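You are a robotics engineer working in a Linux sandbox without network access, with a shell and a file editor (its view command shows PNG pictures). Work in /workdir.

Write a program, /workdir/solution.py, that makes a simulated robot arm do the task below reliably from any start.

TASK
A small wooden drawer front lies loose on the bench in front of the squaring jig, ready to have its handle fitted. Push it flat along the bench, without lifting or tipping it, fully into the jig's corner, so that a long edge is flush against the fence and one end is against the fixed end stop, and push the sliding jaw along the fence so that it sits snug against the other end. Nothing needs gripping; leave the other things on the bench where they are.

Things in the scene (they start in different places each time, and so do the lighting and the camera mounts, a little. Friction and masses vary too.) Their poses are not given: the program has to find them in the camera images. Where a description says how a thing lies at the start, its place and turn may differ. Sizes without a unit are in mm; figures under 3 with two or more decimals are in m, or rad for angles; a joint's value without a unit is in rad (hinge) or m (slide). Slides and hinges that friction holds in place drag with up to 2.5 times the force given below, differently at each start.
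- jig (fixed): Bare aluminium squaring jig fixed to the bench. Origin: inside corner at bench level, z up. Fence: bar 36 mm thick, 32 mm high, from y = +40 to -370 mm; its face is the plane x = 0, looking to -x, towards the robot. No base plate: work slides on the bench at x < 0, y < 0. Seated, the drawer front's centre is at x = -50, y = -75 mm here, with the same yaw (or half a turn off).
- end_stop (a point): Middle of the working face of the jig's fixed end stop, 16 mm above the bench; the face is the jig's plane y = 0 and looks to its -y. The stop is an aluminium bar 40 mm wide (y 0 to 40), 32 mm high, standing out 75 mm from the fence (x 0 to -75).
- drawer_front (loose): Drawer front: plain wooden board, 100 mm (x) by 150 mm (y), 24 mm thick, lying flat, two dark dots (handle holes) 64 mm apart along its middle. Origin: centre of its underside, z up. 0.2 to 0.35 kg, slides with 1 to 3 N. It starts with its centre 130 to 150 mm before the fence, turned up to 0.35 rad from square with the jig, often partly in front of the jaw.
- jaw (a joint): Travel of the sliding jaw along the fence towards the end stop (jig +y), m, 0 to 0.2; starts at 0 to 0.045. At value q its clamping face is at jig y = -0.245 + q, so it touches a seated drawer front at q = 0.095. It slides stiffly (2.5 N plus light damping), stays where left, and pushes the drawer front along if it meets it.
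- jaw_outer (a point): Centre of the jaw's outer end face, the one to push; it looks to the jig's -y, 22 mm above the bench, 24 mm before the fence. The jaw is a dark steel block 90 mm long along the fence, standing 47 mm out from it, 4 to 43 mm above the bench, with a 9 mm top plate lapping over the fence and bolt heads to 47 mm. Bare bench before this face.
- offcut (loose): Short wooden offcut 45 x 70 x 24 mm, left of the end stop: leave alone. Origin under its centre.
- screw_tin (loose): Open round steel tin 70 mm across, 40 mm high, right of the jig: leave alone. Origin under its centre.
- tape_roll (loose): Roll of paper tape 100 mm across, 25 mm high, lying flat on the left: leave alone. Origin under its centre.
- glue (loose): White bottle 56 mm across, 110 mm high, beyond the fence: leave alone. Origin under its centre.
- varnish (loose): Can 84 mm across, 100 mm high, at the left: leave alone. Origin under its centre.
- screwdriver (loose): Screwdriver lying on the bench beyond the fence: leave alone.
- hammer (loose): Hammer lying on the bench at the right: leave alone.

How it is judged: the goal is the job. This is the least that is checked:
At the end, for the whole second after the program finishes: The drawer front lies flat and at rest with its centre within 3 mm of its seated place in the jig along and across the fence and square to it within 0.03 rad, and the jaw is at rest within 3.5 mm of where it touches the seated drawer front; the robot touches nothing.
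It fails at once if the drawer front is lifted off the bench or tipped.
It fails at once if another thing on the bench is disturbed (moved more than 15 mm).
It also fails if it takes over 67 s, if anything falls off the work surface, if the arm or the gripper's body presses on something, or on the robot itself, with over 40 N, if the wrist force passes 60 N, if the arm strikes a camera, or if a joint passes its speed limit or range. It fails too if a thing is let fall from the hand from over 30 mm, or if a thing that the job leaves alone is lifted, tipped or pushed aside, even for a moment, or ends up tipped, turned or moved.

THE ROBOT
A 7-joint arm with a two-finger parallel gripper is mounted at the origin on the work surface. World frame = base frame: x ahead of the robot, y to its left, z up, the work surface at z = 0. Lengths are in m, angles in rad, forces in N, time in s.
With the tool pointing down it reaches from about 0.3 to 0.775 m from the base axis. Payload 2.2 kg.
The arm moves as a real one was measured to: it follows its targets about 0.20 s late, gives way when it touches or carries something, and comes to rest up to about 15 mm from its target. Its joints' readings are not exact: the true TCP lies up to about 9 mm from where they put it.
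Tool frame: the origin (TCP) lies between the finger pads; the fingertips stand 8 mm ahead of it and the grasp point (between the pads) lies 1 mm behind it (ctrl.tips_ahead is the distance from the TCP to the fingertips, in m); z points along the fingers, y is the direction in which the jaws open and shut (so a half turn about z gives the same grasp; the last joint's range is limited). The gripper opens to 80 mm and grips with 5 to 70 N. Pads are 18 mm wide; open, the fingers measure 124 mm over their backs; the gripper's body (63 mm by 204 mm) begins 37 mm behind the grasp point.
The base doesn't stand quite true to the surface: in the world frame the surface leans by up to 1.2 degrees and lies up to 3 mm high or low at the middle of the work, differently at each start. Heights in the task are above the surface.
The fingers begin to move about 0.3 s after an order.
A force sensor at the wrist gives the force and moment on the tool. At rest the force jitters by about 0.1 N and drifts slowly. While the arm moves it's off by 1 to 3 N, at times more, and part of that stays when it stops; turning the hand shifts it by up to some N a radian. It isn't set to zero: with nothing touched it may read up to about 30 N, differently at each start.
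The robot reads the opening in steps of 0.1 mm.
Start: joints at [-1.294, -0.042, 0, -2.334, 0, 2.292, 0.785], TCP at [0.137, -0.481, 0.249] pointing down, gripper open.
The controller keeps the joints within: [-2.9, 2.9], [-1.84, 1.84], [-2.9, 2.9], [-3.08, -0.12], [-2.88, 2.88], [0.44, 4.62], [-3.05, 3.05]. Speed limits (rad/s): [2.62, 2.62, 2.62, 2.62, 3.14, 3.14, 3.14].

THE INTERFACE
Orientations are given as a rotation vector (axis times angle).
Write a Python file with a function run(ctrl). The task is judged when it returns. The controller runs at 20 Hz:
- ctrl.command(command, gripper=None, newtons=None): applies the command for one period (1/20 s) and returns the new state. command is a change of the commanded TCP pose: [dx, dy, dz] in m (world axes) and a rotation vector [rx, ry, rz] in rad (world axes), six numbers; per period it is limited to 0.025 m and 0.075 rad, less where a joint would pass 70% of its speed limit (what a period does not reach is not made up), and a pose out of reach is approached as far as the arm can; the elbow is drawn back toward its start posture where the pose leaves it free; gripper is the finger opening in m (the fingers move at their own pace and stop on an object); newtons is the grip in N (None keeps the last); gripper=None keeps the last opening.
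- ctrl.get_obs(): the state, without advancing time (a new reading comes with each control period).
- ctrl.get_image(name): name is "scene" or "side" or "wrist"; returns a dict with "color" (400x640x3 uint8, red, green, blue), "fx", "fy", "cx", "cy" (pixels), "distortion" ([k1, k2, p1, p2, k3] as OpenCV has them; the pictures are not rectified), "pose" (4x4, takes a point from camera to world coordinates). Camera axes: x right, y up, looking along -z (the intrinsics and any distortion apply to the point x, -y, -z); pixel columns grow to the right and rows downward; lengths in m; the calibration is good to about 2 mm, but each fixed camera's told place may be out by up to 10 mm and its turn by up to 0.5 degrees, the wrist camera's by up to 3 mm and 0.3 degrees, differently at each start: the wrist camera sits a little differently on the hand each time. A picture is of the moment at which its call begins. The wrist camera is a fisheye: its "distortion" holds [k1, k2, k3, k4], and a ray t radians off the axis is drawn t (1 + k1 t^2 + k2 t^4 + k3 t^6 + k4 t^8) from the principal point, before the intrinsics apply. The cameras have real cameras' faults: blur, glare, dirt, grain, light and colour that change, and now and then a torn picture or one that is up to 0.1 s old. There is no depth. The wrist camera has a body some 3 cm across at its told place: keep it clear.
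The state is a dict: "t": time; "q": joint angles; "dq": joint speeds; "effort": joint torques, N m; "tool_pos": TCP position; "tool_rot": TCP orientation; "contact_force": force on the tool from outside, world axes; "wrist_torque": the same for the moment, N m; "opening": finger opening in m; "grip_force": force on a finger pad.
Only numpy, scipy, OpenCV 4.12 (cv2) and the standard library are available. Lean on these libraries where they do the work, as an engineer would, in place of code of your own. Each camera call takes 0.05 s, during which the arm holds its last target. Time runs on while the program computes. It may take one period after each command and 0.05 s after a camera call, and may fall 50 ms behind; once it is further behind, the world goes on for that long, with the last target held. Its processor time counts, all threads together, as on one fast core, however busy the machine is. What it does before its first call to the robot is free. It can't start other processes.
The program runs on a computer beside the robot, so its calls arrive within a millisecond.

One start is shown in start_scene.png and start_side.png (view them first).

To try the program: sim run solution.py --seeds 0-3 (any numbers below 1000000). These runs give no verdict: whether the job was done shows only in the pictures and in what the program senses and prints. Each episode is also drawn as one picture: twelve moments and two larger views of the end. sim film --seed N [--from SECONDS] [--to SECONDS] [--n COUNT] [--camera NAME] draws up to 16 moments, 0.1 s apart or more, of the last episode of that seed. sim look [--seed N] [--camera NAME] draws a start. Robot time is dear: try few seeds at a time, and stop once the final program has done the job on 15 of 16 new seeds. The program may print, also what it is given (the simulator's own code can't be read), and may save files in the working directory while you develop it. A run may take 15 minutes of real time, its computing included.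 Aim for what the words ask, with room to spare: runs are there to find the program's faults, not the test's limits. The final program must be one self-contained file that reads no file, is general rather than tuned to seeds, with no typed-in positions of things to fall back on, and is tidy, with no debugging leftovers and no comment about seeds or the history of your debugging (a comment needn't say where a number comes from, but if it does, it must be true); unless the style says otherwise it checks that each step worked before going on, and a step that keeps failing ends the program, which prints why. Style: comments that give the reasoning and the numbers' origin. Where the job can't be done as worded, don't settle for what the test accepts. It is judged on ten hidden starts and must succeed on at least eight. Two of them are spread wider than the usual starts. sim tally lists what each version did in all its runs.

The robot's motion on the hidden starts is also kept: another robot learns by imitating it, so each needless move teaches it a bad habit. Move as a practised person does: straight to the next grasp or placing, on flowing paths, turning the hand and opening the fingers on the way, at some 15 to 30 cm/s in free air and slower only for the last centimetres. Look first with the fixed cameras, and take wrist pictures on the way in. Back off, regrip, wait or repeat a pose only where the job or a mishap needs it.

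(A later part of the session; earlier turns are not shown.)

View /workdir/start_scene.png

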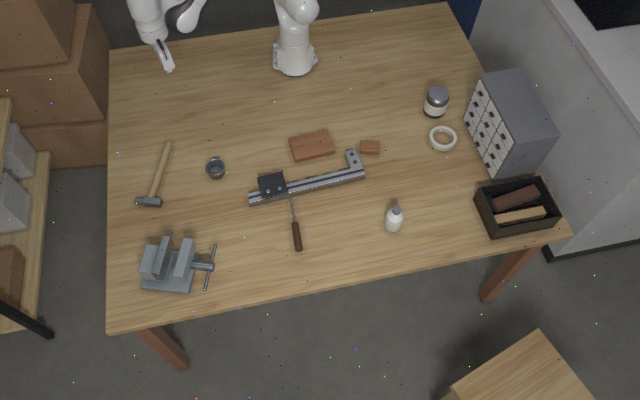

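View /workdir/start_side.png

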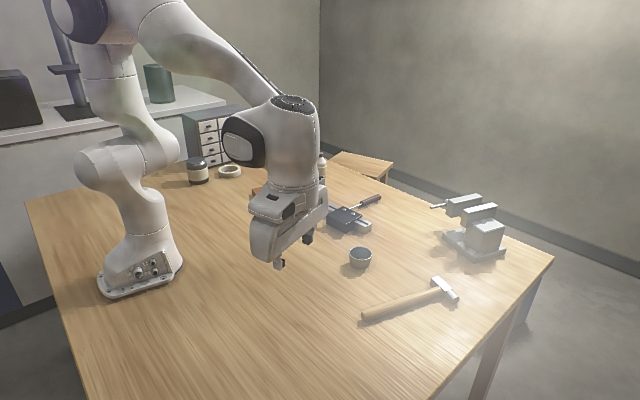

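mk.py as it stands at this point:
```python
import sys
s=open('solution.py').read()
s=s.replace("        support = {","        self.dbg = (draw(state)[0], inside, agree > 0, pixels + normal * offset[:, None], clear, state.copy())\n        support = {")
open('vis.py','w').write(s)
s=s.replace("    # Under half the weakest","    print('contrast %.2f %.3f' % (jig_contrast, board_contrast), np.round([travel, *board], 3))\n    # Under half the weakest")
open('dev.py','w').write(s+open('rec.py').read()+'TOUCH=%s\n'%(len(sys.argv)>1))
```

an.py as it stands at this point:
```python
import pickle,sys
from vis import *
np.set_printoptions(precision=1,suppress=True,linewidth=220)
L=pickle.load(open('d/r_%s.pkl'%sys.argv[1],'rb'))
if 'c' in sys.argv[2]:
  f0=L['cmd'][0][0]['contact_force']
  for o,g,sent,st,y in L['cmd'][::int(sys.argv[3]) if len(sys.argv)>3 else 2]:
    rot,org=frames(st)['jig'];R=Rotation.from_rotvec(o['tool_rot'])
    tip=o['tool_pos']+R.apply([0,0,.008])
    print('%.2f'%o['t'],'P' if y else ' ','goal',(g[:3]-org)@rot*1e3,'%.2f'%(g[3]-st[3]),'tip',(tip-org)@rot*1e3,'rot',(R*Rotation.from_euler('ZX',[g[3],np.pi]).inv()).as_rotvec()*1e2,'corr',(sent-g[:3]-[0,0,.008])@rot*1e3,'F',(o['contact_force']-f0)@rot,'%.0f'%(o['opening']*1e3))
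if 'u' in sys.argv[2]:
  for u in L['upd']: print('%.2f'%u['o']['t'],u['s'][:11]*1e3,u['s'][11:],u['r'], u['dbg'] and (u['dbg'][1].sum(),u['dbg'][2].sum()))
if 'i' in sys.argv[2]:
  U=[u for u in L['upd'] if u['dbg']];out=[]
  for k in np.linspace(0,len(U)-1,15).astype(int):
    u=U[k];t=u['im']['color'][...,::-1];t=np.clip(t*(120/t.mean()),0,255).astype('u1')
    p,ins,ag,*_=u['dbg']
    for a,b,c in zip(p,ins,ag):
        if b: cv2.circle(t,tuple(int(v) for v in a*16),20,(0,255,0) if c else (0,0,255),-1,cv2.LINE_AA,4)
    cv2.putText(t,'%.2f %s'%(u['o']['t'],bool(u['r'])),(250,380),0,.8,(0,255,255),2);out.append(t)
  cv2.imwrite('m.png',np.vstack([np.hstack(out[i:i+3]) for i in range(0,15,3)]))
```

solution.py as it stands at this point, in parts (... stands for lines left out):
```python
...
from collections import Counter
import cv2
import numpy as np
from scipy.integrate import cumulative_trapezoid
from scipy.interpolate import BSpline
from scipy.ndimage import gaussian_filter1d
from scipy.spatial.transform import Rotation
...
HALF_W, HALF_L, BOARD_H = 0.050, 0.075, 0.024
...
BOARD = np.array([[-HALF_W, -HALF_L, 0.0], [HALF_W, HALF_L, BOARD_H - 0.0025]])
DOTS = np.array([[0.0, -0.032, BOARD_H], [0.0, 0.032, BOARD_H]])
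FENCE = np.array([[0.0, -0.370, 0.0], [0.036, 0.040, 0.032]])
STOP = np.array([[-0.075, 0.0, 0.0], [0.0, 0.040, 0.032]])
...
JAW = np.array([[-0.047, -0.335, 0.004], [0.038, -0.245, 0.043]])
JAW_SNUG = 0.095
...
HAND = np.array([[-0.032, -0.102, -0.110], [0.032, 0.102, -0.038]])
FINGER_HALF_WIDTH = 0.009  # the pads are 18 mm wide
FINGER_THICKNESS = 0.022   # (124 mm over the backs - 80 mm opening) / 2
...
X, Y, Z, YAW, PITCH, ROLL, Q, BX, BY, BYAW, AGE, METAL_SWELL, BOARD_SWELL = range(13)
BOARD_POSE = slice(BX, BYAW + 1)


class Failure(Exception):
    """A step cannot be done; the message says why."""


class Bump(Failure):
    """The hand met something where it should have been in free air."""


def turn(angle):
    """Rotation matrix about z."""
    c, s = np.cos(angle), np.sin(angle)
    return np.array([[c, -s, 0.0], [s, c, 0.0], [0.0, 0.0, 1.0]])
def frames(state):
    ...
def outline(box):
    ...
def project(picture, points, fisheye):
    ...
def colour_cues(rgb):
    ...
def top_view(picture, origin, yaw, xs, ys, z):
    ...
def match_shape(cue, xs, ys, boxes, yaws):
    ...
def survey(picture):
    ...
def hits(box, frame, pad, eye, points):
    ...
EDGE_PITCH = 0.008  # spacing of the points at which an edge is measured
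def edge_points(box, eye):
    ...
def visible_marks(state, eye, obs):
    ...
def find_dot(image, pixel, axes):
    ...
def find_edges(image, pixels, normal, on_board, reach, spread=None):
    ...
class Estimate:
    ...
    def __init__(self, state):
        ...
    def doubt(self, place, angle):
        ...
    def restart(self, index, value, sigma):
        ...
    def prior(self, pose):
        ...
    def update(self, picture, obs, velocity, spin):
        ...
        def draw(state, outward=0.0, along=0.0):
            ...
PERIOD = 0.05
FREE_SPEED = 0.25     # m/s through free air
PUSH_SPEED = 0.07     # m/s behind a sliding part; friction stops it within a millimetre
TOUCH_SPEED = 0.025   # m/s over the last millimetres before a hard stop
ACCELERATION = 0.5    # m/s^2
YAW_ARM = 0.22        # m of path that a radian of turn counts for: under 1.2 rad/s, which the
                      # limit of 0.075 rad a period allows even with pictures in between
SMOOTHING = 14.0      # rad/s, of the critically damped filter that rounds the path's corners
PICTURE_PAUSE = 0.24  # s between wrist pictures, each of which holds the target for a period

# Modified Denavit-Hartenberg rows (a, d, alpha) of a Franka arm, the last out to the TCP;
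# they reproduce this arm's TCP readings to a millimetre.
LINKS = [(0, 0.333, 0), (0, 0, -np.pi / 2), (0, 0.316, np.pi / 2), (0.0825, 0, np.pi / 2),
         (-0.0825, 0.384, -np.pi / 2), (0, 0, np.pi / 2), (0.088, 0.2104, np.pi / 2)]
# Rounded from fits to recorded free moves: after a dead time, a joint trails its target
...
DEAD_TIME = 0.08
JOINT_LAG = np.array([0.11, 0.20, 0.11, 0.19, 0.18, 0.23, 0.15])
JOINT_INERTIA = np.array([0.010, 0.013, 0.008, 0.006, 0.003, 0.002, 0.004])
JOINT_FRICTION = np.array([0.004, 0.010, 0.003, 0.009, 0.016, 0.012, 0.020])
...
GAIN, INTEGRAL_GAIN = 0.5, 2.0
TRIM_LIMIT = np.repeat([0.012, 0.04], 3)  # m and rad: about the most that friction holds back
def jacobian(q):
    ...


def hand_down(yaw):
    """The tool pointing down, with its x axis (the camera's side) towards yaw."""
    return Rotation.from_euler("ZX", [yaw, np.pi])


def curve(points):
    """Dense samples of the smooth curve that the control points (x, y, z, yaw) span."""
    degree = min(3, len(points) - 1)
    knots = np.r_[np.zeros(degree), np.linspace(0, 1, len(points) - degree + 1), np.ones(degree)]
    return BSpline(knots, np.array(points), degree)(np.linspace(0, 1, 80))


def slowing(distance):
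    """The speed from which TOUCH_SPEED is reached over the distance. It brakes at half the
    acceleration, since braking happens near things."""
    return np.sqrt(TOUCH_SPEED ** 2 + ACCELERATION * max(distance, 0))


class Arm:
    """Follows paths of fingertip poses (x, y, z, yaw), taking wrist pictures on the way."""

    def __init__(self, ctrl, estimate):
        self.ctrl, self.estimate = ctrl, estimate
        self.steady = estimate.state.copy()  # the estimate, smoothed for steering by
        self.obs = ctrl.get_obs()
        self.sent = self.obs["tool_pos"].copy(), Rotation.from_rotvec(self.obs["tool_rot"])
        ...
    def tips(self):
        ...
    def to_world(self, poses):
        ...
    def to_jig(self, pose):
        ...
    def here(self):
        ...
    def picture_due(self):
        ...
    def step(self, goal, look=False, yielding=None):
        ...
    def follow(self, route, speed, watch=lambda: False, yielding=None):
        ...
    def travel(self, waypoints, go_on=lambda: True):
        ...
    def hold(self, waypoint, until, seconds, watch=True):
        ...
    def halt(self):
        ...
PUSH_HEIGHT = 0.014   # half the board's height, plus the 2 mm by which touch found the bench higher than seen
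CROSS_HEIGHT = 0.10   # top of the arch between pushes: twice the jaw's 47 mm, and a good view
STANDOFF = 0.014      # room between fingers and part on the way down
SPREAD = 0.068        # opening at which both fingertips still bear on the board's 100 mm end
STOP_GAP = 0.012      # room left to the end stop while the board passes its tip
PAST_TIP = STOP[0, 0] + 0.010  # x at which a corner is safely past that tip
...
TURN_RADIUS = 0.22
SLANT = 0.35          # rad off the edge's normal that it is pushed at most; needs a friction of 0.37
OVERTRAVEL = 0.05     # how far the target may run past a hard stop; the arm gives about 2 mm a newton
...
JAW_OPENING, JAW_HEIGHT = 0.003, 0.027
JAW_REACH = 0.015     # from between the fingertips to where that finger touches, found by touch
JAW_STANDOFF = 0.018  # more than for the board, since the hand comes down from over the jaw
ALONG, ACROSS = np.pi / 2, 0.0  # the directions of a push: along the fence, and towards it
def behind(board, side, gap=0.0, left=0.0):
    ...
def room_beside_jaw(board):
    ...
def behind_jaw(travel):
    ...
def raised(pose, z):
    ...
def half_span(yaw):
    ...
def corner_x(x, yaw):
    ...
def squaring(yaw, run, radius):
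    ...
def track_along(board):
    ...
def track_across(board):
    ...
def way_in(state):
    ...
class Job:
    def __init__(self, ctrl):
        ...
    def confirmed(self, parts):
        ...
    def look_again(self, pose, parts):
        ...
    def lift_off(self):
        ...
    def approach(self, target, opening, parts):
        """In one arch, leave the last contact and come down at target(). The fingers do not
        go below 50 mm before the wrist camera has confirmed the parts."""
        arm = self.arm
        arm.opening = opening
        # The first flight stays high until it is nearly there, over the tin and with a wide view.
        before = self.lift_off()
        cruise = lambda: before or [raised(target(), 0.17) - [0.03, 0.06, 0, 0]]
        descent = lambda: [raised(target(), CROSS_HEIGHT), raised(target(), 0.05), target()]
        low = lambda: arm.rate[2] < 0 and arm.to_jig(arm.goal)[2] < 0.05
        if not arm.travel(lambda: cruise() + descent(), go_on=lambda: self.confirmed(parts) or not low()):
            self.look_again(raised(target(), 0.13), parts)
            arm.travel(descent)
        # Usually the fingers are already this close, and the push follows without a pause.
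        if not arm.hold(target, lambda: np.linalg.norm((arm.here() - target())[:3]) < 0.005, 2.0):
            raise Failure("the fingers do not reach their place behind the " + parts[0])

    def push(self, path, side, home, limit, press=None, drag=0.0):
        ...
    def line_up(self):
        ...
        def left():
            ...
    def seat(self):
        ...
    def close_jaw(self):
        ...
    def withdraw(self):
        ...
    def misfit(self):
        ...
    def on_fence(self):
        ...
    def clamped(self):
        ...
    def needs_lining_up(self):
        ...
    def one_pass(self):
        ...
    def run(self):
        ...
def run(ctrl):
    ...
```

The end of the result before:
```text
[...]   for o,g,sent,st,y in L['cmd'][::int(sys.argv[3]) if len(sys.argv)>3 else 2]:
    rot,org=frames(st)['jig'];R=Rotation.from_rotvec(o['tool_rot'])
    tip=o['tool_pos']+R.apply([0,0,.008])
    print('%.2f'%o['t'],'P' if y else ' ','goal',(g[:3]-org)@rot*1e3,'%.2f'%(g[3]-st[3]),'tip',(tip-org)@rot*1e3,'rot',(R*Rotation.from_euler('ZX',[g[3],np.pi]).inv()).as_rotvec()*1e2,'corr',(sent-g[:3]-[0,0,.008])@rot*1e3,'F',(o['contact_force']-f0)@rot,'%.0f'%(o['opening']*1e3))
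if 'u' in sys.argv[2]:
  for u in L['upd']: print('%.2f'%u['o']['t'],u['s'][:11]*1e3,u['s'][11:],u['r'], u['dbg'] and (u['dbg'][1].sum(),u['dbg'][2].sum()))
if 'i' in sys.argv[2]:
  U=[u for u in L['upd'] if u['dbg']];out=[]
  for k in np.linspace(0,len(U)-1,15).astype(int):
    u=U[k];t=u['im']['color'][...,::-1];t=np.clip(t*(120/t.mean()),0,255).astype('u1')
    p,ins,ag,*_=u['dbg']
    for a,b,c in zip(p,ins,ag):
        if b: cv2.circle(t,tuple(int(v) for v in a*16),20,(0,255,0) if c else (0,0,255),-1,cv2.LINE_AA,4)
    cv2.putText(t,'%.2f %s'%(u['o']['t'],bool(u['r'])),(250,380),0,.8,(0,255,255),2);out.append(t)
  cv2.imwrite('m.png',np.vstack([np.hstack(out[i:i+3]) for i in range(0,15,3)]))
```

```bash
cd /workdir && python3 mk.py && sim run dev.py --seeds 2005 | tee o.txt; k=$(grep -o 'log [0-9]*' o.txt | cut -d' ' -f2); python3 an.py $k cu 2; python3 - <<E
import pickle,numpy as np
np.set_printoptions(precision=3,suppress=True,linewidth=200)
L=pickle.load(open('d/r_$k.pkl','rb'))
for c in L['cmd'][::3]: print('%.2f'%c[0]['t'],c[0]['q'],c[0]['tool_pos'],c[2],np.hypot(*c[0]['tool_pos'][:2]).round(3))
E
```

```text
seed 2005: ran (7.95 s)
  peaks (forces smoothed over 0.04 s; joint_speed as a share of its limit): {'wrist_N': 2.43, 'joint_speed': 0.64}
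  printed:
    contrast 0.20 0.028 [ 0.018 -0.138 -0.093 -0.14 ]
    Stopped: the fingers do not reach their place behind the board
    log 142314 pictures 15 / 15
seed 2005 drawn, picture: /workdir/pics/film_52_2005.png
1 run
0.10   goal [-350.8 -787.2  241.6] -1.22 tip [-350.8 -787.4  241.6] rot [-0.1 -0.  -0. ] corr [0.2 2.2 0.9] F [0. 0. 0.] 80
0.20   goal [-350.4 -785.   241.3] -1.22 tip [-350.7 -787.3  241.6] rot [-0.1 -0.  -0.4] corr [1.7 7.4 3.7] F [-0.1  0.   0.4] 80
0.30   goal [-349.5 -779.4  240.7] -1.21 tip [-349.5 -786.1  241.2] rot [ 0.   0.  -0.9] corr [ 3.  13.5  4.6] F [-0.3 -0.3  0. ] 80
0.40   goal [-347.8 -769.6  239.6] -1.19 tip [-347.  -781.1  240.3] rot [ 0.3  0.1 -1.1] corr [ 2.6 21.2  4.8] F [ 0.3 -0.1  0.4] 78
0.50   goal [-345.3 -755.2  238. ] -1.17 tip [-343.9 -770.9  239.2] rot [ 0.6  0.3 -1.3] corr [ 1.3 28.8  4.6] F [-1.5 -1.  -1.6] 70
0.60   goal [-342.1 -736.6  235.9] -1.14 tip [-340.9 -755.5  237.6] rot [ 0.6  0.4 -1.9] corr [-0.3 34.9  3.3] F [-1.1 -1.4  0.6] 68
0.70   goal [-338.4 -715.2  233.4] -1.10 tip [-338.5 -735.1  235.5] rot [ 0.5  0.7 -2.4] corr [-1.6 37.3  1.4] F [ 0.9 -1.  -0.7] 68
0.80   goal [-334.5 -692.8  230.8] -1.07 tip [-336.4 -711.4  232.6] rot [ 0.5  1.  -2.8] corr [-2.1 37.6  0.5] F [-0.9 -1.2  0.5] 68
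0.90   goal [-330.6 -669.9  228.2] -1.03 tip [-333.7 -686.7  229.3] rot [ 0.6  1.  -3.2] corr [-2.2 36.5  0.2] F [-1.5 -2.1 -0.6] 68
1.00   goal [-326.6 -647.   225.4] -0.99 tip [-330.5 -662.5  226.1] rot [ 0.7  0.8 -3.4] corr [-2.4 35.   0.2] F [ 0.2 -0.4 -0.3] 68
1.10   goal [-322.6 -624.   222.6] -0.95 tip [-327.  -639.4  223.4] rot [ 0.8  0.7 -3.5] corr [-2.7 34.   0. ] F [ 0.7  0.2 -1.7] 68
1.20   goal [-318.5 -601.   219.8] -0.91 tip [-323.3 -617.   220.8] rot [ 0.8  0.6 -3.7] corr [-3.6 34.4 -0.8] F [ 1.2  0.4 -1.1] 68
1.30   goal [-314.5 -578.   217. ] -0.87 tip [-319.3 -594.7  217.9] rot [ 0.7  0.5 -3.8] corr [-5.  35.4 -1.8] F [-0.5 -0.1 -0.9] 68
1.40   goal [-310.5 -554.9  214.1] -0.84 tip [-315.2 -571.7  214.1] rot [ 0.6  0.4 -3.9] corr [-5.7 35.  -2. ] F [1.1 0.4 1.3] 68
1.50   goal [-306.4 -531.9  211.1] -0.80 tip [-311.8 -548.   210.1] rot [ 1.   0.5 -3.9] corr [-5.9 33.5 -1.3] F [ 0.7  0.6 -1.1] 68
1.60   goal [-302.3 -508.9  208.1] -0.76 tip [-308.6 -524.9  207.1] rot [ 1.4  0.5 -4.2] corr [-5.3 31.6 -0.8] F [-0.1 -0.4 -0.4] 68
1.70   goal [-298.2 -485.9  205. ] -0.72 tip [-303.5 -501.5  205.1] rot [ 1.9 -0.  -5.5] corr [-4.6 30.1 -0.7] F [ 1.   0.5 -0. ] 68
1.85   goal [-292.7 -443.1  200.1] -0.66 tip [-294.  -461.9  204.5] rot [ 3.3 -1.1 -8.5] corr [-7.3 23.1 -0.8] F [-0.2  0.2  0.9] 68
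1.95   goal [-290.2 -416.1  197.3] -0.63 tip [-292.9 -440.2  205.6] rot [ 3.2 -0.7 -9.6] corr [-5.8 22.3 -5.9] F [1.3 1.2 0.7] 68
2.05   goal [-286.7 -393.4  194.1] -0.59 tip [-293.  -425.1  203.5] rot [  3.2  -0.4 -10.5] corr [-2.1 30.  -7.4] F [-0.7 -0.7 -0.1] 68
2.20   goal [-279.7 -355.6  190.6] -0.53 tip [-288.3 -384.9  193.7] rot [ 6.6  0.7 -9.9] corr [-0.1 32.5 -8.5] F [-0.2  2.1 -3.6] 68
2.30   goal [-275.5 -333.6  187.6] -0.50 tip [-286.  -366.   190.7] rot [  4.2   2.  -10.4] corr [ 5.9 35.9 -5.4] F [-2.2  0.2 -1. ] 68
2.45   goal [-268.7 -298.9  180.8] -0.44 tip [-277.  -343.9  191.3] rot [ -0.7   0.4 -10.2] corr [ 8.5 39.  -4.5] F [-0.6 -1.7  0.3] 68
2.55   goal [-264.8 -277.9  176.9] -0.40 tip [-269.9 -319.9  189.6] rot [-1.4 -1.5 -8.9] corr [15.9 51.3 -7.6] F [ 0.9 -0.3  0.3] 68
2.65   goal [-260.5 -256.4  172.3] -0.37 tip [-264.3 -294.2  185.8] rot [-1.2 -2.7 -7.8] corr [20.1 53.6 -8.7] F [-0.4 -0.2  2. ] 68
2.80   goal [-254.3 -221.2  163.7] -0.31 tip [-254.6 -254.5  178.4] rot [-0.9 -3.4 -6.2] corr [ 21.6  51.2 -11.9] F [-1.1  1.8  2.5] 68
2.90   goal [-250.1 -200.1  158.3] -0.28 tip [-248.7 -231.9  172.6] rot [-1.3 -3.2 -5.8] corr [ 20.6  55.9 -14.9] F [0.3 2.  1.6] 68
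3.05   goal [-242.  -164.8  147. ] -0.22 tip [-241.2 -201.2  160.9] rot [-1.1 -1.9 -5.8] corr [ 19.4  54.6 -15.9] F [-1.4 -0.8  1.3] 68
3.15   goal [-237.2 -144.6  139. ] -0.19 tip [-236.2 -177.   151.1] rot [-0.4 -1.  -4.9] corr [ 18.2  61.2 -19.7] F [ 0.3 -1.4 -0.2] 68
3.25   goal [-231.8 -124.5  128.9] -0.17 tip [-231.2 -155.   142.2] rot [-0.6 -0.7 -4.3] corr [ 18.9  58.1 -23.4] F [-0.1 -1.8  1.5] 68
3.40   goal [-223.8 -101.3  102.6] -0.15 tip [-223.  -123.8  122. ] rot [-1.1 -2.3 -2.7] corr [ 16.9  48.9 -23.1] F [0.5 0.5 0.3] 68
3.50   goal [-220.3  -92.8   85.9] -0.14 tip [-220.8 -108.4  104.3] rot [-1.  -2.6 -1.9] corr [ 14.   42.  -24.6] F [ 0.2  0.4 -0.6] 68
3.65   goal [-217.   -85.1   59.6] -0.14 tip [-218.9  -99.7   79.2] rot [-1.5 -1.7 -1.5] corr [ 14.7  33.7 -19.9] F [-0.9  0.1  1.7] 68
3.75   goal [-216.1  -82.8   45.7] -0.14 tip [-216.1  -98.7   61.7] rot [-1.6 -1.2 -1.4] corr [ 12.7  29.8 -20.8] F [0.9 0.2 0.3] 68
3.85   goal [-216.   -82.    34.3] -0.14 tip [-213.9 -100.1   47.7] rot [-1.5 -0.4 -1.7] corr [ 10.9  28.5 -19.6] F [-1.5  0.8  0.2] 68
4.00   goal [-215.8  -81.9   20.3] -0.14 tip [-212.8 -102.6   29.3] rot [-1.4  0.6 -2.1] corr [  7.6  29.1 -15.2] F [ 0.8  0.1 -0. ] 68
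4.10   goal [-215.9  -81.9   16. ] -0.14 tip [-213.8 -102.8   20.4] rot [-1.2  1.2 -2.2] corr [  4.   26.9 -13. ] F [ 0.3 -0.2 -0.5] 68
4.25   goal [-215.9  -82.    14. ] -0.14 tip [-216.9 -102.2   14.3] rot [-1.1  1.9 -2.1] corr [  0.1  23.7 -12.6] F [-0.1  0.1  0.2] 68
4.35   goal [-215.9  -82.    13.5] -0.14 tip [-218.6 -101.1   12.2] rot [-0.6  2.2 -2.3] corr [ -0.2  22.1 -11. ] F [0.  0.4 0.4] 68
4.45   goal [-215.9  -81.9   13.5] -0.14 tip [-219.1 -100.6   12. ] rot [-0.1  2.1 -2.6] corr [  1.   21.1 -10.4] F [ 0.2  0.3 -0.4] 68
4.60   goal [-216.   -81.6   13.8] -0.14 tip [-218.1 -100.8   13.1] rot [ 0.3  1.3 -3.4] corr [  2.7  21.5 -10.7] F [-0.2  0.1 -0. ] 68
4.70   goal [-216.1  -81.4   13.8] -0.13 tip [-217.5 -100.4   13.4] rot [ 0.6  0.9 -3.7] corr [  3.1  21.8 -10.8] F [0.1 0.1 0.1] 68
4.85   goal [-216.   -81.2   14. ] -0.13 tip [-217.3 -100.5   13.2] rot [ 0.5  0.7 -3.7] corr [  3.9  21.8 -10.8] F [-0.   0.1 -0. ] 68
4.95   goal [-216.   -81.1   14. ] -0.13 tip [-217.2 -100.6   13.2] rot [ 0.3  0.6 -3.6] corr [  4.5  22.2 -10.5] F [0.1 0.2 0.1] 68
5.05   goal [-216.  -81.   14.] -0.13 tip [-216.9 -100.5   13.3] rot [ 0.3  0.6 -3.6] corr [  5.1  22.3 -10.4] F [-0.   0.3 -0.2] 68
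5.20   goal [-215.9  -80.9   14.1] -0.13 tip [-216.5 -100.6   13.6] rot [ 0.2  0.4 -3.6] corr [  5.7  22.4 -10.4] F [ 0.2  0.2 -0. ] 68
5.30   goal [-215.9  -80.8   14.1] -0.13 tip [-216.4 -100.6   13.7] rot [ 0.3  0.4 -3.7] corr [  6.   22.6 -10.4] F [-0.   0.2 -0.1] 68
5.45   goal [-215.9  -80.7   14. ] -0.13 tip [-216.2 -100.7   13.7] rot [ 0.2  0.4 -3.7] corr [  6.5  22.6 -10.3] F [-0.1  0.3  0. ] 68
5.55   goal [-215.9  -80.6   14.1] -0.13 tip [-216.1 -100.8   13.7] rot [ 0.2  0.3 -3.7] corr [  6.9  22.9 -10.2] F [-0.1  0.2 -0.1] 68
5.65   goal [-215.8  -80.5   14. ] -0.13 tip [-216.  -100.8   13.7] rot [ 0.2  0.3 -3.7] corr [  7.3  23.  -10.2] F [-0.2  0.4  0. ] 68
5.80   goal [-215.8  -80.4   14.1] -0.13 tip [-215.8 -101.    13.8] rot [ 0.1  0.3 -3.7] corr [  7.7  23.1 -10.2] F [ 0.1 -0.  -0.2] 68
5.90   goal [-215.8  -80.4   14.1] -0.13 tip [-215.7 -101.    13.9] rot [ 0.1  0.3 -3.7] corr [  8.   23.2 -10.1] F [-0.2  0.3 -0.4] 68
6.05   goal [-215.8  -80.3   14. ] -0.13 tip [-215.6 -101.1   13.8] rot [ 0.1  0.2 -3.7] corr [  8.3  23.2 -10.1] F [-0.1  0.1 -0.2] 68
6.15   goal [-215.6 -101.    13.9] -0.13 tip [-215.4 -101.2   13.8] rot [ 0.1  0.2 -3.7] corr [  8.3  12.8 -10.2] F [-0.4  1.6 -0.5] 68
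6.25   goal [-215.6 -101.    13.9] -0.13 tip [-213.7 -109.4   13.9] rot [-0.5 -0.1 -3.2] corr [  7.7  14.  -10.2] F [ 0.3 -0.3 -0.6] 68
6.35   goal [-215.6 -101.    13.9] -0.13 tip [-212.3 -122.3   13.5] rot [-1.   0.3 -3.4] corr [  6.6  20.4 -10.1] F [ 1.1 -0.5  0.9] 68
6.45   goal [-215.6 -101.    13.9] -0.13 tip [-211.2 -127.3   13.4] rot [-0.5  0.7 -4. ] corr [ 5.6 25.2 -9.8] F [ 1.  -0.2 -0.6] 68
6.55   goal [-215.6 -101.    13.9] -0.13 tip [-211.7 -125.2   13.7] rot [ 0.2  0.7 -4.1] corr [ 4.9 25.6 -9.9] F [0.4 0.1 0.2] 68
1.80 [ 543.4  259.8   -0.7  -65.5    0.6    1.4   17.4 -139.8  -93.5 -141.9  -30.4] [-1.1 -0. ] {'jig': 1, 'jaw': 1, 'board': 1} (np.int64(90), np.int64(75))
2.10 [ 542.9  252.1   -5.8  -67.4    0.6    2.7   18.9 -139.8  -92.4 -141.7   -2. ] [-1.2 -0.5] {'jig': 2, 'jaw': 2, 'board': 2} (np.int64(144), np.int64(122))
2.40 [ 544.7  253.    -6.7  -67.     0.6    3.7   19.1 -140.5  -91.6 -141.8    0.5] [-1.2 -0.4] {'jig': 3, 'jaw': 3, 'board': 3} (np.int64(150), np.int64(142))
2.70 [ 548.1  254.2   -5.9  -67.1    0.4    6.7   19.7 -141.9  -91.4 -143.9    4.7] [-1.9 -0.2] {'jig': 4, 'jaw': 3, 'board': 4} (np.int64(146), np.int64(139))
3.00 [ 548.9  256.7   -3.7  -65.4    0.6    8.6   20.  -142.6  -91.  -144.1   -6.5] [-1.9  0. ] {'jig': 5, 'jaw': 3, 'board': 5} (np.int64(119), np.int64(109))
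3.30 [ 550.6  259.    -0.3  -68.1    0.8    9.    19.2 -143.4  -92.3 -140.3  -14.4] [-0.1 -0.4] {'jig': 6, 'jaw': 3, 'board': 6} (np.int64(91), np.int64(89))
3.60 [ 550.4  256.1    1.   -73.4   -0.8    7.8   19.1 -144.1  -92.1 -140.6  -12.4] [ 0.2 -0.4] {'jig': 7, 'jaw': 3, 'board': 7} (np.int64(84), np.int64(83))
3.90 [ 549.9  255.6    2.1  -77.4   -3.6    4.    19.1 -144.1  -91.8 -138.6   -9.5] [ 0.5 -0.3] {'jig': 8, 'jaw': 3, 'board': 8} (np.int64(83), np.int64(79))
4.20 [ 549.4  255.7    3.6  -79.5   -7.     1.    19.  -143.8  -91.3 -134.8    0.6] [ 0.7 -0.6] {'jig': 9, 'jaw': 3, 'board': 9} (np.int64(63), np.int64(59))
4.50 [ 549.5  255.2    3.9  -80.7   -8.9   -0.7   19.  -143.7  -90.9 -134.7    1.5] [ 0.6 -0.4] {'jig': 10, 'jaw': 3, 'board': 10} (np.int64(62), np.int64(56))
4.80 [ 549.4  254.9    4.   -81.1  -10.4   -1.6   19.  -143.6  -90.6 -133.3    2. ] [ 0.7 -0.5] {'jig': 11, 'jaw': 3, 'board': 11} (np.int64(63), np.int64(60))
5.10 [ 549.4  254.6    4.2  -81.4  -12.3   -2.3   19.1 -143.5  -90.2 -131.7    2.1] [ 0.7 -0.6] {'jig': 12, 'jaw': 3, 'board': 12} (np.int64(61), np.int64(59))
5.40 [ 549.5  254.4    4.4  -81.6  -13.5   -2.8   19.1 -143.4  -90.  -132.1    0.4] [ 0.7 -0.6] {'jig': 13, 'jaw': 3, 'board': 13} (np.int64(60), np.int64(59))
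5.70 [ 549.4  254.3    4.5  -81.6  -14.4   -3.1   19.1 -143.3  -89.8 -131.5    0.5] [ 0.6 -0.6] {'jig': 14, 'jaw': 3, 'board': 14} (np.int64(61), np.int64(60))
6.00 [ 549.5  254.3    4.5  -81.4  -14.9   -3.2   19.1 -143.3  -89.7 -131.4   -0.2] [ 0.6 -0.6] {'jig': 15, 'jaw': 3, 'board': 15} (np.int64(61), np.int64(61))
0.10 [-1.294 -0.042  0.001 -2.334  0.     2.292  0.785] [ 0.137 -0.481  0.25 ] [ 0.137 -0.479  0.25 ] 0.5
0.25 [-1.294 -0.042  0.002 -2.334 -0.     2.292  0.785] [ 0.137 -0.481  0.249] [ 0.141 -0.467  0.253] 0.5
0.40 [-1.29  -0.051  0.009 -2.347  0.     2.292  0.778] [ 0.141 -0.475  0.248] [ 0.145 -0.443  0.252] 0.496
0.55 [-1.278 -0.087  0.018 -2.394 -0.     2.3    0.766] [ 0.147 -0.458  0.246] [ 0.15  -0.408  0.249] 0.481
0.70 [-1.258 -0.154  0.031 -2.478  0.     2.317  0.754] [ 0.153 -0.43   0.244] [ 0.155 -0.373  0.243] 0.456
0.85 [-1.229 -0.237  0.044 -2.579  0.004  2.333  0.742] [ 0.159 -0.394  0.239] [ 0.163 -0.339  0.238] 0.425
1.00 [-1.192 -0.322  0.058 -2.676  0.02   2.345  0.727] [ 0.166 -0.358  0.234] [ 0.171 -0.308  0.234] 0.395
1.15 [-1.148 -0.402  0.074 -2.76   0.038  2.348  0.716] [ 0.174 -0.324  0.23 ] [ 0.179 -0.275  0.229] 0.368
1.30 [-1.098 -0.481  0.094 -2.836  0.06   2.348  0.711] [ 0.182 -0.291  0.226] [ 0.185 -0.239  0.223] 0.343
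1.45 [-1.039 -0.559  0.121 -2.911  0.091  2.344  0.71 ] [ 0.19  -0.257  0.22 ] [ 0.193 -0.206  0.219] 0.32
1.60 [-0.975 -0.638  0.155 -2.975  0.134  2.325  0.714] [ 0.197 -0.222  0.215] [ 0.202 -0.175  0.215] 0.297
1.75 [-0.94  -0.717  0.249 -3.023  0.247  2.293  0.708] [ 0.209 -0.187  0.212] [ 0.21  -0.144  0.21 ] 0.28
1.95 [-1.049 -0.847  0.549 -3.037  0.536  2.182  0.578] [ 0.221 -0.152  0.213] [ 0.221 -0.105  0.199] 0.268
2.15 [-1.168 -1.008  0.833 -3.039  0.822  2.019  0.407] [ 0.228 -0.12   0.203] [ 0.237 -0.056  0.19 ] 0.257
2.30 [-1.183 -1.172  1.02  -3.039  0.99   1.868  0.36 ] [ 0.233 -0.091  0.194] [ 0.254 -0.023  0.186] 0.25
2.50 [-1.086 -1.308  1.128 -3.039  1.105  1.802  0.374] [ 0.249 -0.059  0.192] [0.273 0.029 0.173] 0.256
2.65 [-0.969 -1.337  1.183 -3.035  1.173  1.79   0.426] [ 0.261 -0.023  0.187] [0.291 0.067 0.165] 0.262
2.85 [-0.876 -1.336  1.278 -2.982  1.259  1.79   0.48 ] [0.279 0.028 0.176] [0.305 0.113 0.149] 0.281
3.05 [-0.856 -1.322  1.371 -2.911  1.322  1.79   0.507] [0.293 0.069 0.162] [0.318 0.159 0.133] 0.301
3.20 [-0.852 -1.299  1.441 -2.846  1.367  1.802  0.528] [0.304 0.105 0.149] [0.328 0.196 0.116] 0.322
3.40 [-0.854 -1.242  1.551 -2.763  1.426  1.894  0.571] [0.318 0.148 0.127] [0.339 0.218 0.085] 0.351
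3.55 [-0.883 -1.195  1.647 -2.716  1.477  1.969  0.586] [0.323 0.169 0.102] [0.342 0.22  0.06 ] 0.364
3.75 [-0.967 -1.141  1.769 -2.671  1.528  2.059  0.569] [0.328 0.174 0.069] [0.344 0.218 0.032] 0.371
3.95 [-1.056 -1.106  1.864 -2.639  1.565  2.118  0.54 ] [0.33  0.17  0.043] [0.341 0.218 0.016] 0.372
4.10 [-1.099 -1.085  1.917 -2.624  1.587  2.153  0.525] [0.329 0.17  0.029] [0.335 0.217 0.012] 0.37
4.30 [-1.117 -1.055  1.946 -2.622  1.589  2.183  0.524] [0.325 0.171 0.022] [0.33  0.214 0.011] 0.367
4.45 [-1.123 -1.033  1.953 -2.625  1.589  2.201  0.524] [0.323 0.173 0.022] [0.331 0.212 0.013] 0.367
4.65 [-1.132 -1.004  1.959 -2.629  1.589  2.233  0.524] [0.324 0.173 0.023] [0.332 0.213 0.013] 0.367
4.85 [-1.143 -0.981  1.968 -2.629  1.581  2.26   0.524] [0.325 0.173 0.023] [0.333 0.213 0.013] 0.368
5.00 [-1.152 -0.964  1.974 -2.629  1.573  2.278  0.524] [0.325 0.172 0.023] [0.334 0.213 0.013] 0.368
5.20 [-1.163 -0.943  1.982 -2.629  1.562  2.301  0.524] [0.325 0.172 0.023] [0.335 0.214 0.014] 0.368
5.35 [-1.171 -0.929  1.987 -2.629  1.555  2.315  0.524] [0.326 0.172 0.024] [0.336 0.214 0.014] 0.368
5.55 [-1.182 -0.911  1.995 -2.629  1.546  2.334  0.524] [0.326 0.172 0.023] [0.336 0.214 0.014] 0.368
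5.75 [-1.191 -0.895  2.001 -2.629  1.538  2.35   0.524] [0.326 0.172 0.024] [0.337 0.214 0.014] 0.368
5.90 [-1.198 -0.885  2.006 -2.629  1.533  2.36   0.524] [0.326 0.171 0.024] [0.338 0.214 0.014] 0.368
6.10 [-1.207 -0.872  2.013 -2.629  1.526  2.374  0.524] [0.326 0.171 0.023] [0.336 0.19  0.013] 0.368
6.25 [-1.221 -0.866  2.014 -2.637  1.525  2.385  0.501] [0.327 0.163 0.024] [0.335 0.185 0.013] 0.366
6.40 [-1.254 -0.858  2.015 -2.652  1.525  2.389  0.464] [0.328 0.146 0.023] [0.334 0.194 0.014] 0.359
6.55 [-1.265 -0.842  2.018 -2.652  1.525  2.396  0.458] [0.328 0.147 0.023] [0.333 0.196 0.014] 0.359
```

```bash
cd /workdir && cat sv.py; ls d | head -80; python3 - <<'E'
import pickle,glob,numpy as np
for f in sorted(glob.glob('d/r_*.pkl')):
    try:
        L=pickle.load(open(f,'rb'));C=L['cmd'];q=np.array([c[0]['q'] for c in C]);p=np.array([c[0]['tool_pos'] for c in C]);r=np.hypot(p[:,0],p[:,1])
        print(f,'jig',C[-1][3][[0,1,3]].round(3),'rmin %.3f rmax %.3f q4min %.2f q3 %.2f..%.2f q7 %.2f..%.2f'%(r.min(),r.max(),q[:,3].min(),q[:,2].min(),q[:,2].max(),q[:,6].min(),q[:,6].max()))
    except Exception as e: print(f,e)
E
```

```text
import pickle,glob,sys,re
src=open('solution.py').read().replace("    # Under half the weakest","    C[:]=jig_contrast,board_contrast\n    # Under half the weakest")
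C=[0,0];exec(src)
P=[pickle.load(open(f,'rb'))[1][0][2] for f in glob.glob('d/f_*')];base=dict(P[0]);T=np.eye(4)
T[:3,3]=np.mean([p['pose'][:3,3] for p in P],0);T[:3,:3]=Rotation.from_matrix([p['pose'][:3,:3] for p in P]).mean().as_matrix();base['pose']=T
out=[];R_=[]
for f in sorted(glob.glob('lk/*')):
    im=dict(base,color=cv2.imread(f)[...,::-1].copy());s=survey(im)
    if s is None: print(f,'NONE',C);continue
    R_.append(np.r_[s[[0,1,3,6,7,8,9]],C]);w=frames(s)
    X_,Y_=np.meshgrid(np.arange(-.25,.07,.0016),np.arange(-.42,.08,.0016),indexing='ij')
    uv=project(im,np.stack([X_,Y_,0*X_+.024],-1)@w['jig'][0].T+w['jig'][1],False)[0]
    t=cv2.remap(im['color'],uv.astype('f4'),None,1)[...,::-1].copy()
    for b,M,o in ((FENCE,np.eye(3),[0,0,0]),(STOP,np.eye(3),[0,0,0]),(JAW,np.eye(3),[0,s[Q],0]),(BOARD,turn(s[BYAW]),[s[BX],s[BY],0])):
        p=(outline(b)@M.T+o)[:,:2];cv2.polylines(t,[(((p-[-.25,-.42])/.0016)[:,::-1]).round().astype('i4')],True,(0,255,0),1)
    cv2.putText(t,'%s %.3f %d'%(f[3:-4],C[1],s[BX]*1e3),(3,14),0,.5,(255,0,0),1);out.append(t)
np.set_printoptions(precision=3,suppress=True);print(np.min(R_,0),np.max(R_,0),sep='\n')
while len(out)%6: out.append(out[0]*0)
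cv2.imwrite('m.png',np.vstack([np.hstack(out[i:i+6]) for i in range(0,len(out),6)]))
for f,r in zip(sorted(glob.glob('lk/*')),R_):
    w=way_in(np.r_[np.zeros(6),r[3:7]])
    if w[0]>=.01 and w[2]<=-.002: print(f,r[3:7],np.array(w))
f_142866.pkl
f_143824.pkl
f_145787.pkl
f_146192.pkl
f_147274.pkl
f_148209.pkl
id.pkl
r_142314.pkl
r_142866.pkl
r_143824.pkl
r_144231.pkl
r_145116.pkl
r_145131.pkl
r_145187.pkl
r_145787.pkl
r_146192.pkl
r_147255.pkl
r_147274.pkl
r_147374.pkl
r_147675.pkl
r_147706.pkl
r_148209.pkl
r_148366.pkl
r_149080.pkl
r_149474.pkl
r_x143824.pkl
r_x146192.pkl
r_x148209.pkl
s0_0_871.pkl
s0_1_870.pkl
d/r_142314.pkl jig [ 0.549  0.254 -0.081] rmin 0.250 rmax 0.500 q4min -3.04 q3 0.00..2.02 q7 0.36..0.79
d/r_142866.pkl jig [ 0.577  0.201 -0.06 ] rmin 0.377 rmax 0.547 q4min -2.80 q3 -0.07..0.20 q7 -1.15..1.24
d/r_143824.pkl jig [0.683 0.18  0.031] rmin 0.446 rmax 0.691 q4min -2.54 q3 -0.06..0.29 q7 -1.00..0.90
d/r_144231.pkl jig [ 0.687  0.228 -0.071] rmin 0.391 rmax 0.646 q4min -2.73 q3 -0.06..0.29 q7 -0.61..1.14
d/r_145116.pkl jig [0.666 0.197 0.007] rmin 0.433 rmax 0.661 q4min -2.59 q3 -0.06..0.29 q7 -0.86..0.98
d/r_145131.pkl jig [ 0.591  0.018 -0.042] rmin 0.382 rmax 0.634 q4min -2.77 q3 -0.08..0.25 q7 -1.34..0.79
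d/r_145187.pkl jig [0.57  0.189 0.058] rmin 0.362 rmax 0.579 q4min -2.84 q3 -0.05..0.23 q7 -1.29..1.02
d/r_145787.pkl jig [ 0.631  0.124 -0.049] rmin 0.413 rmax 0.632 q4min -2.66 q3 -0.05..0.25 q7 -0.68..1.00
d/r_146192.pkl jig [ 0.68   0.224 -0.1  ] rmin 0.399 rmax 0.626 q4min -2.70 q3 -0.07..0.27 q7 -0.58..1.25
d/r_147255.pkl jig [ 0.667 -0.001 -0.074] rmin 0.408 rmax 0.710 q4min -2.68 q3 -0.00..0.32 q7 0.33..0.80
d/r_147274.pkl jig [ 0.596  0.221 -0.025] rmin 0.383 rmax 0.569 q4min -2.75 q3 -0.06..0.25 q7 -0.90..1.18
d/r_147374.pkl jig [ 0.658  0.132 -0.089] rmin 0.394 rmax 0.641 q4min -2.72 q3 -0.06..0.26 q7 -0.58..1.13
d/r_147675.pkl jig [ 0.673  0.245 -0.044] rmin 0.333 rmax 0.638 q4min -2.90 q3 -0.01..0.51 q7 0.55..1.21
d/r_147706.pkl jig [ 0.59   0.084 -0.022] rmin 0.330 rmax 0.620 q4min -2.93 q3 0.00..0.47 q7 0.35..1.01
d/r_148209.pkl jig [ 0.664  0.117 -0.102] rmin 0.351 rmax 0.640 q4min -2.86 q3 -0.01..0.42 q7 0.45..1.07
d/r_148366.pkl jig [ 0.633  0.143 -0.082] rmin 0.340 rmax 0.614 q4min -2.89 q3 -0.00..0.50 q7 0.51..1.20
d/r_149080.pkl jig [ 0.625  0.272 -0.036] rmin 0.358 rmax 0.592 q4min -2.83 q3 -0.07..0.27 q7 -0.51..1.24
d/r_149474.pkl jig [ 0.693  0.114 -0.07 ] rmin 0.452 rmax 0.684 q4min -2.52 q3 -0.06..0.27 q7 -0.90..0.92
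d/r_x143824.pkl jig [0.685 0.181 0.034] rmin 0.446 rmax 0.694 q4min -2.54 q3 -0.07..0.29 q7 -1.03..0.96
d/r_x146192.pkl jig [ 0.68   0.224 -0.1  ] rmin 0.399 rmax 0.626 q4min -2.70 q3 -0.07..0.27 q7 -0.58..1.25
d/r_x148209.pkl jig [ 0.663  0.122 -0.093] rmin 0.361 rmax 0.643 q4min -2.82 q3 -0.03..0.41 q7 0.48..1.07
```

```bash
cd /workdir && cp solution.py prev.py && python3 - <<'E'
s=open('solution.py').read()
old=s[s.index("def curve(points):"):s.index("def slowing(")]
new='''def curve(points):
    """Dense samples of the smooth curve that the control points (x, y, z, yaw) span. Where
    it would cut close past the robot's base, it is bowed outward, no further than needed."""
    degree = min(3, len(points) - 1)
    knots = np.r_[np.zeros(degree), np.linspace(0, 1, len(points) - degree + 1), np.ones(degree)]
    path = BSpline(knots, np.array(points), degree)(np.linspace(0, 1, 80))
    radius = np.hypot(path[:, 0], path[:, 1])
    run_up = np.r_[0, np.cumsum(np.linalg.norm(np.diff(path[:, :2], axis=0), axis=1))]
    bow = run_up * (run_up[-1] - run_up)  # level distances, so that the upright ends stay upright
    too_close = min(INNER_RADIUS, radius[0], radius[-1]) - radius
    bow *= max(np.max(too_close / (bow + 1e-3)), 0)
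    path[:, :2] *= (1 + bow / radius)[:, None]
    return path


'''
s=s.replace(old,new)
s=s.replace('''PICTURE_PAUSE = 0.24 ''','''INNER_RADIUS = 0.36   # m from the base axis: the arm's 0.3 m, inside which the elbow folds to its
                      # limit and swings out, plus the 60 mm by which the target may lead the hand
PICTURE_PAUSE = 0.24 ''')
s=s.replace('''    """The hand met something where it should have been in free air."""''','''    """The hand was held up where it should have been in free air; worth another try."""''')
s=s.replace('raise Failure("the fingers do not reach their place','raise Bump("the fingers do not reach their place')
open('solution.py','w').write(s)
E
cat > bow.py <<'E'
import numpy as np, cv2, solution as S, prev as P
img=np.full((900,700,3),255,'u1');px=lambda p:np.c_[100+p[:,0]*900,450-p[:,1]*750].astype('i4')
for x,y in [(.33,.17),(.30,0),(.28,.05),(.36,-.1),(.45,.15),(.48,-.1),(.40,-.3),(.3,.3)]:
    pts=[[.137,-.481,.24,-1.3],[x-.03,y-.06,.17,0],[x,y,.1,0],[x,y,.05,0],[x,y,.014,0]]
    a,b=P.curve(pts),S.curve(pts);L=lambda c:np.linalg.norm(np.diff(c[:,:3],axis=0),axis=1).sum()
    low=b[:,2]<.05
    print(x,y,'rmin %.3f -> %.3f'%(np.hypot(*a[:,:2].T).min(),np.hypot(*b[:,:2].T).min()),'len %.3f -> %.3f'%(L(a),L(b)),'off below 50mm %.1f -> %.1f'%(1e3*np.abs(a[low,:2]-[x,y]).max(),1e3*np.abs(b[low,:2]-[x,y]).max()))
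    cv2.polylines(img,[px(a)],False,(200,200,200));cv2.polylines(img,[px(b)],False,(0,0,200))
for pts in ([[.3,0,.014,0],[.3,0,.05,0],[.3,0,.1,0]],[[.3,0,.1,0],[.3,0,.1,0]],[[.4,-.05,.014,1.5],[.4,-.05,.05,1.5],[.4,-.05,.1,1.5],[.31,.05,.1,0],[.31,.05,.05,0],[.31,.05,.014,0]]):
    print(np.abs(P.curve(pts)-S.curve(pts)).max())
cv2.imwrite('m.png',img)
E
python3 bow.py
```

View /workdir/m.png

```text
0.33 0.17 rmin 0.262 -> 0.359 len 0.778 -> 0.825 off below 50mm 0.7 -> 0.4
0.3 0 rmin 0.279 -> 0.299 len 0.611 -> 0.619 off below 50mm 0.7 -> 0.7
0.28 0.05 rmin 0.249 -> 0.283 len 0.652 -> 0.670 off below 50mm 0.7 -> 0.6
0.36 -0.1 rmin 0.364 -> 0.364 len 0.547 -> 0.547 off below 50mm 0.7 -> 0.7
0.45 0.15 rmin 0.336 -> 0.360 len 0.803 -> 0.806 off below 50mm 0.7 -> 0.6
0.48 -0.1 rmin 0.432 -> 0.432 len 0.617 -> 0.617 off below 50mm 0.7 -> 0.7
0.4 -0.3 rmin 0.489 -> 0.489 len 0.435 -> 0.435 off below 50mm 0.7 -> 0.7
0.3 0.3 rmin 0.224 -> 0.359 len 0.895 -> 0.960 off below 50mm 0.7 -> 0.3
0.0
0.0
0.0
```

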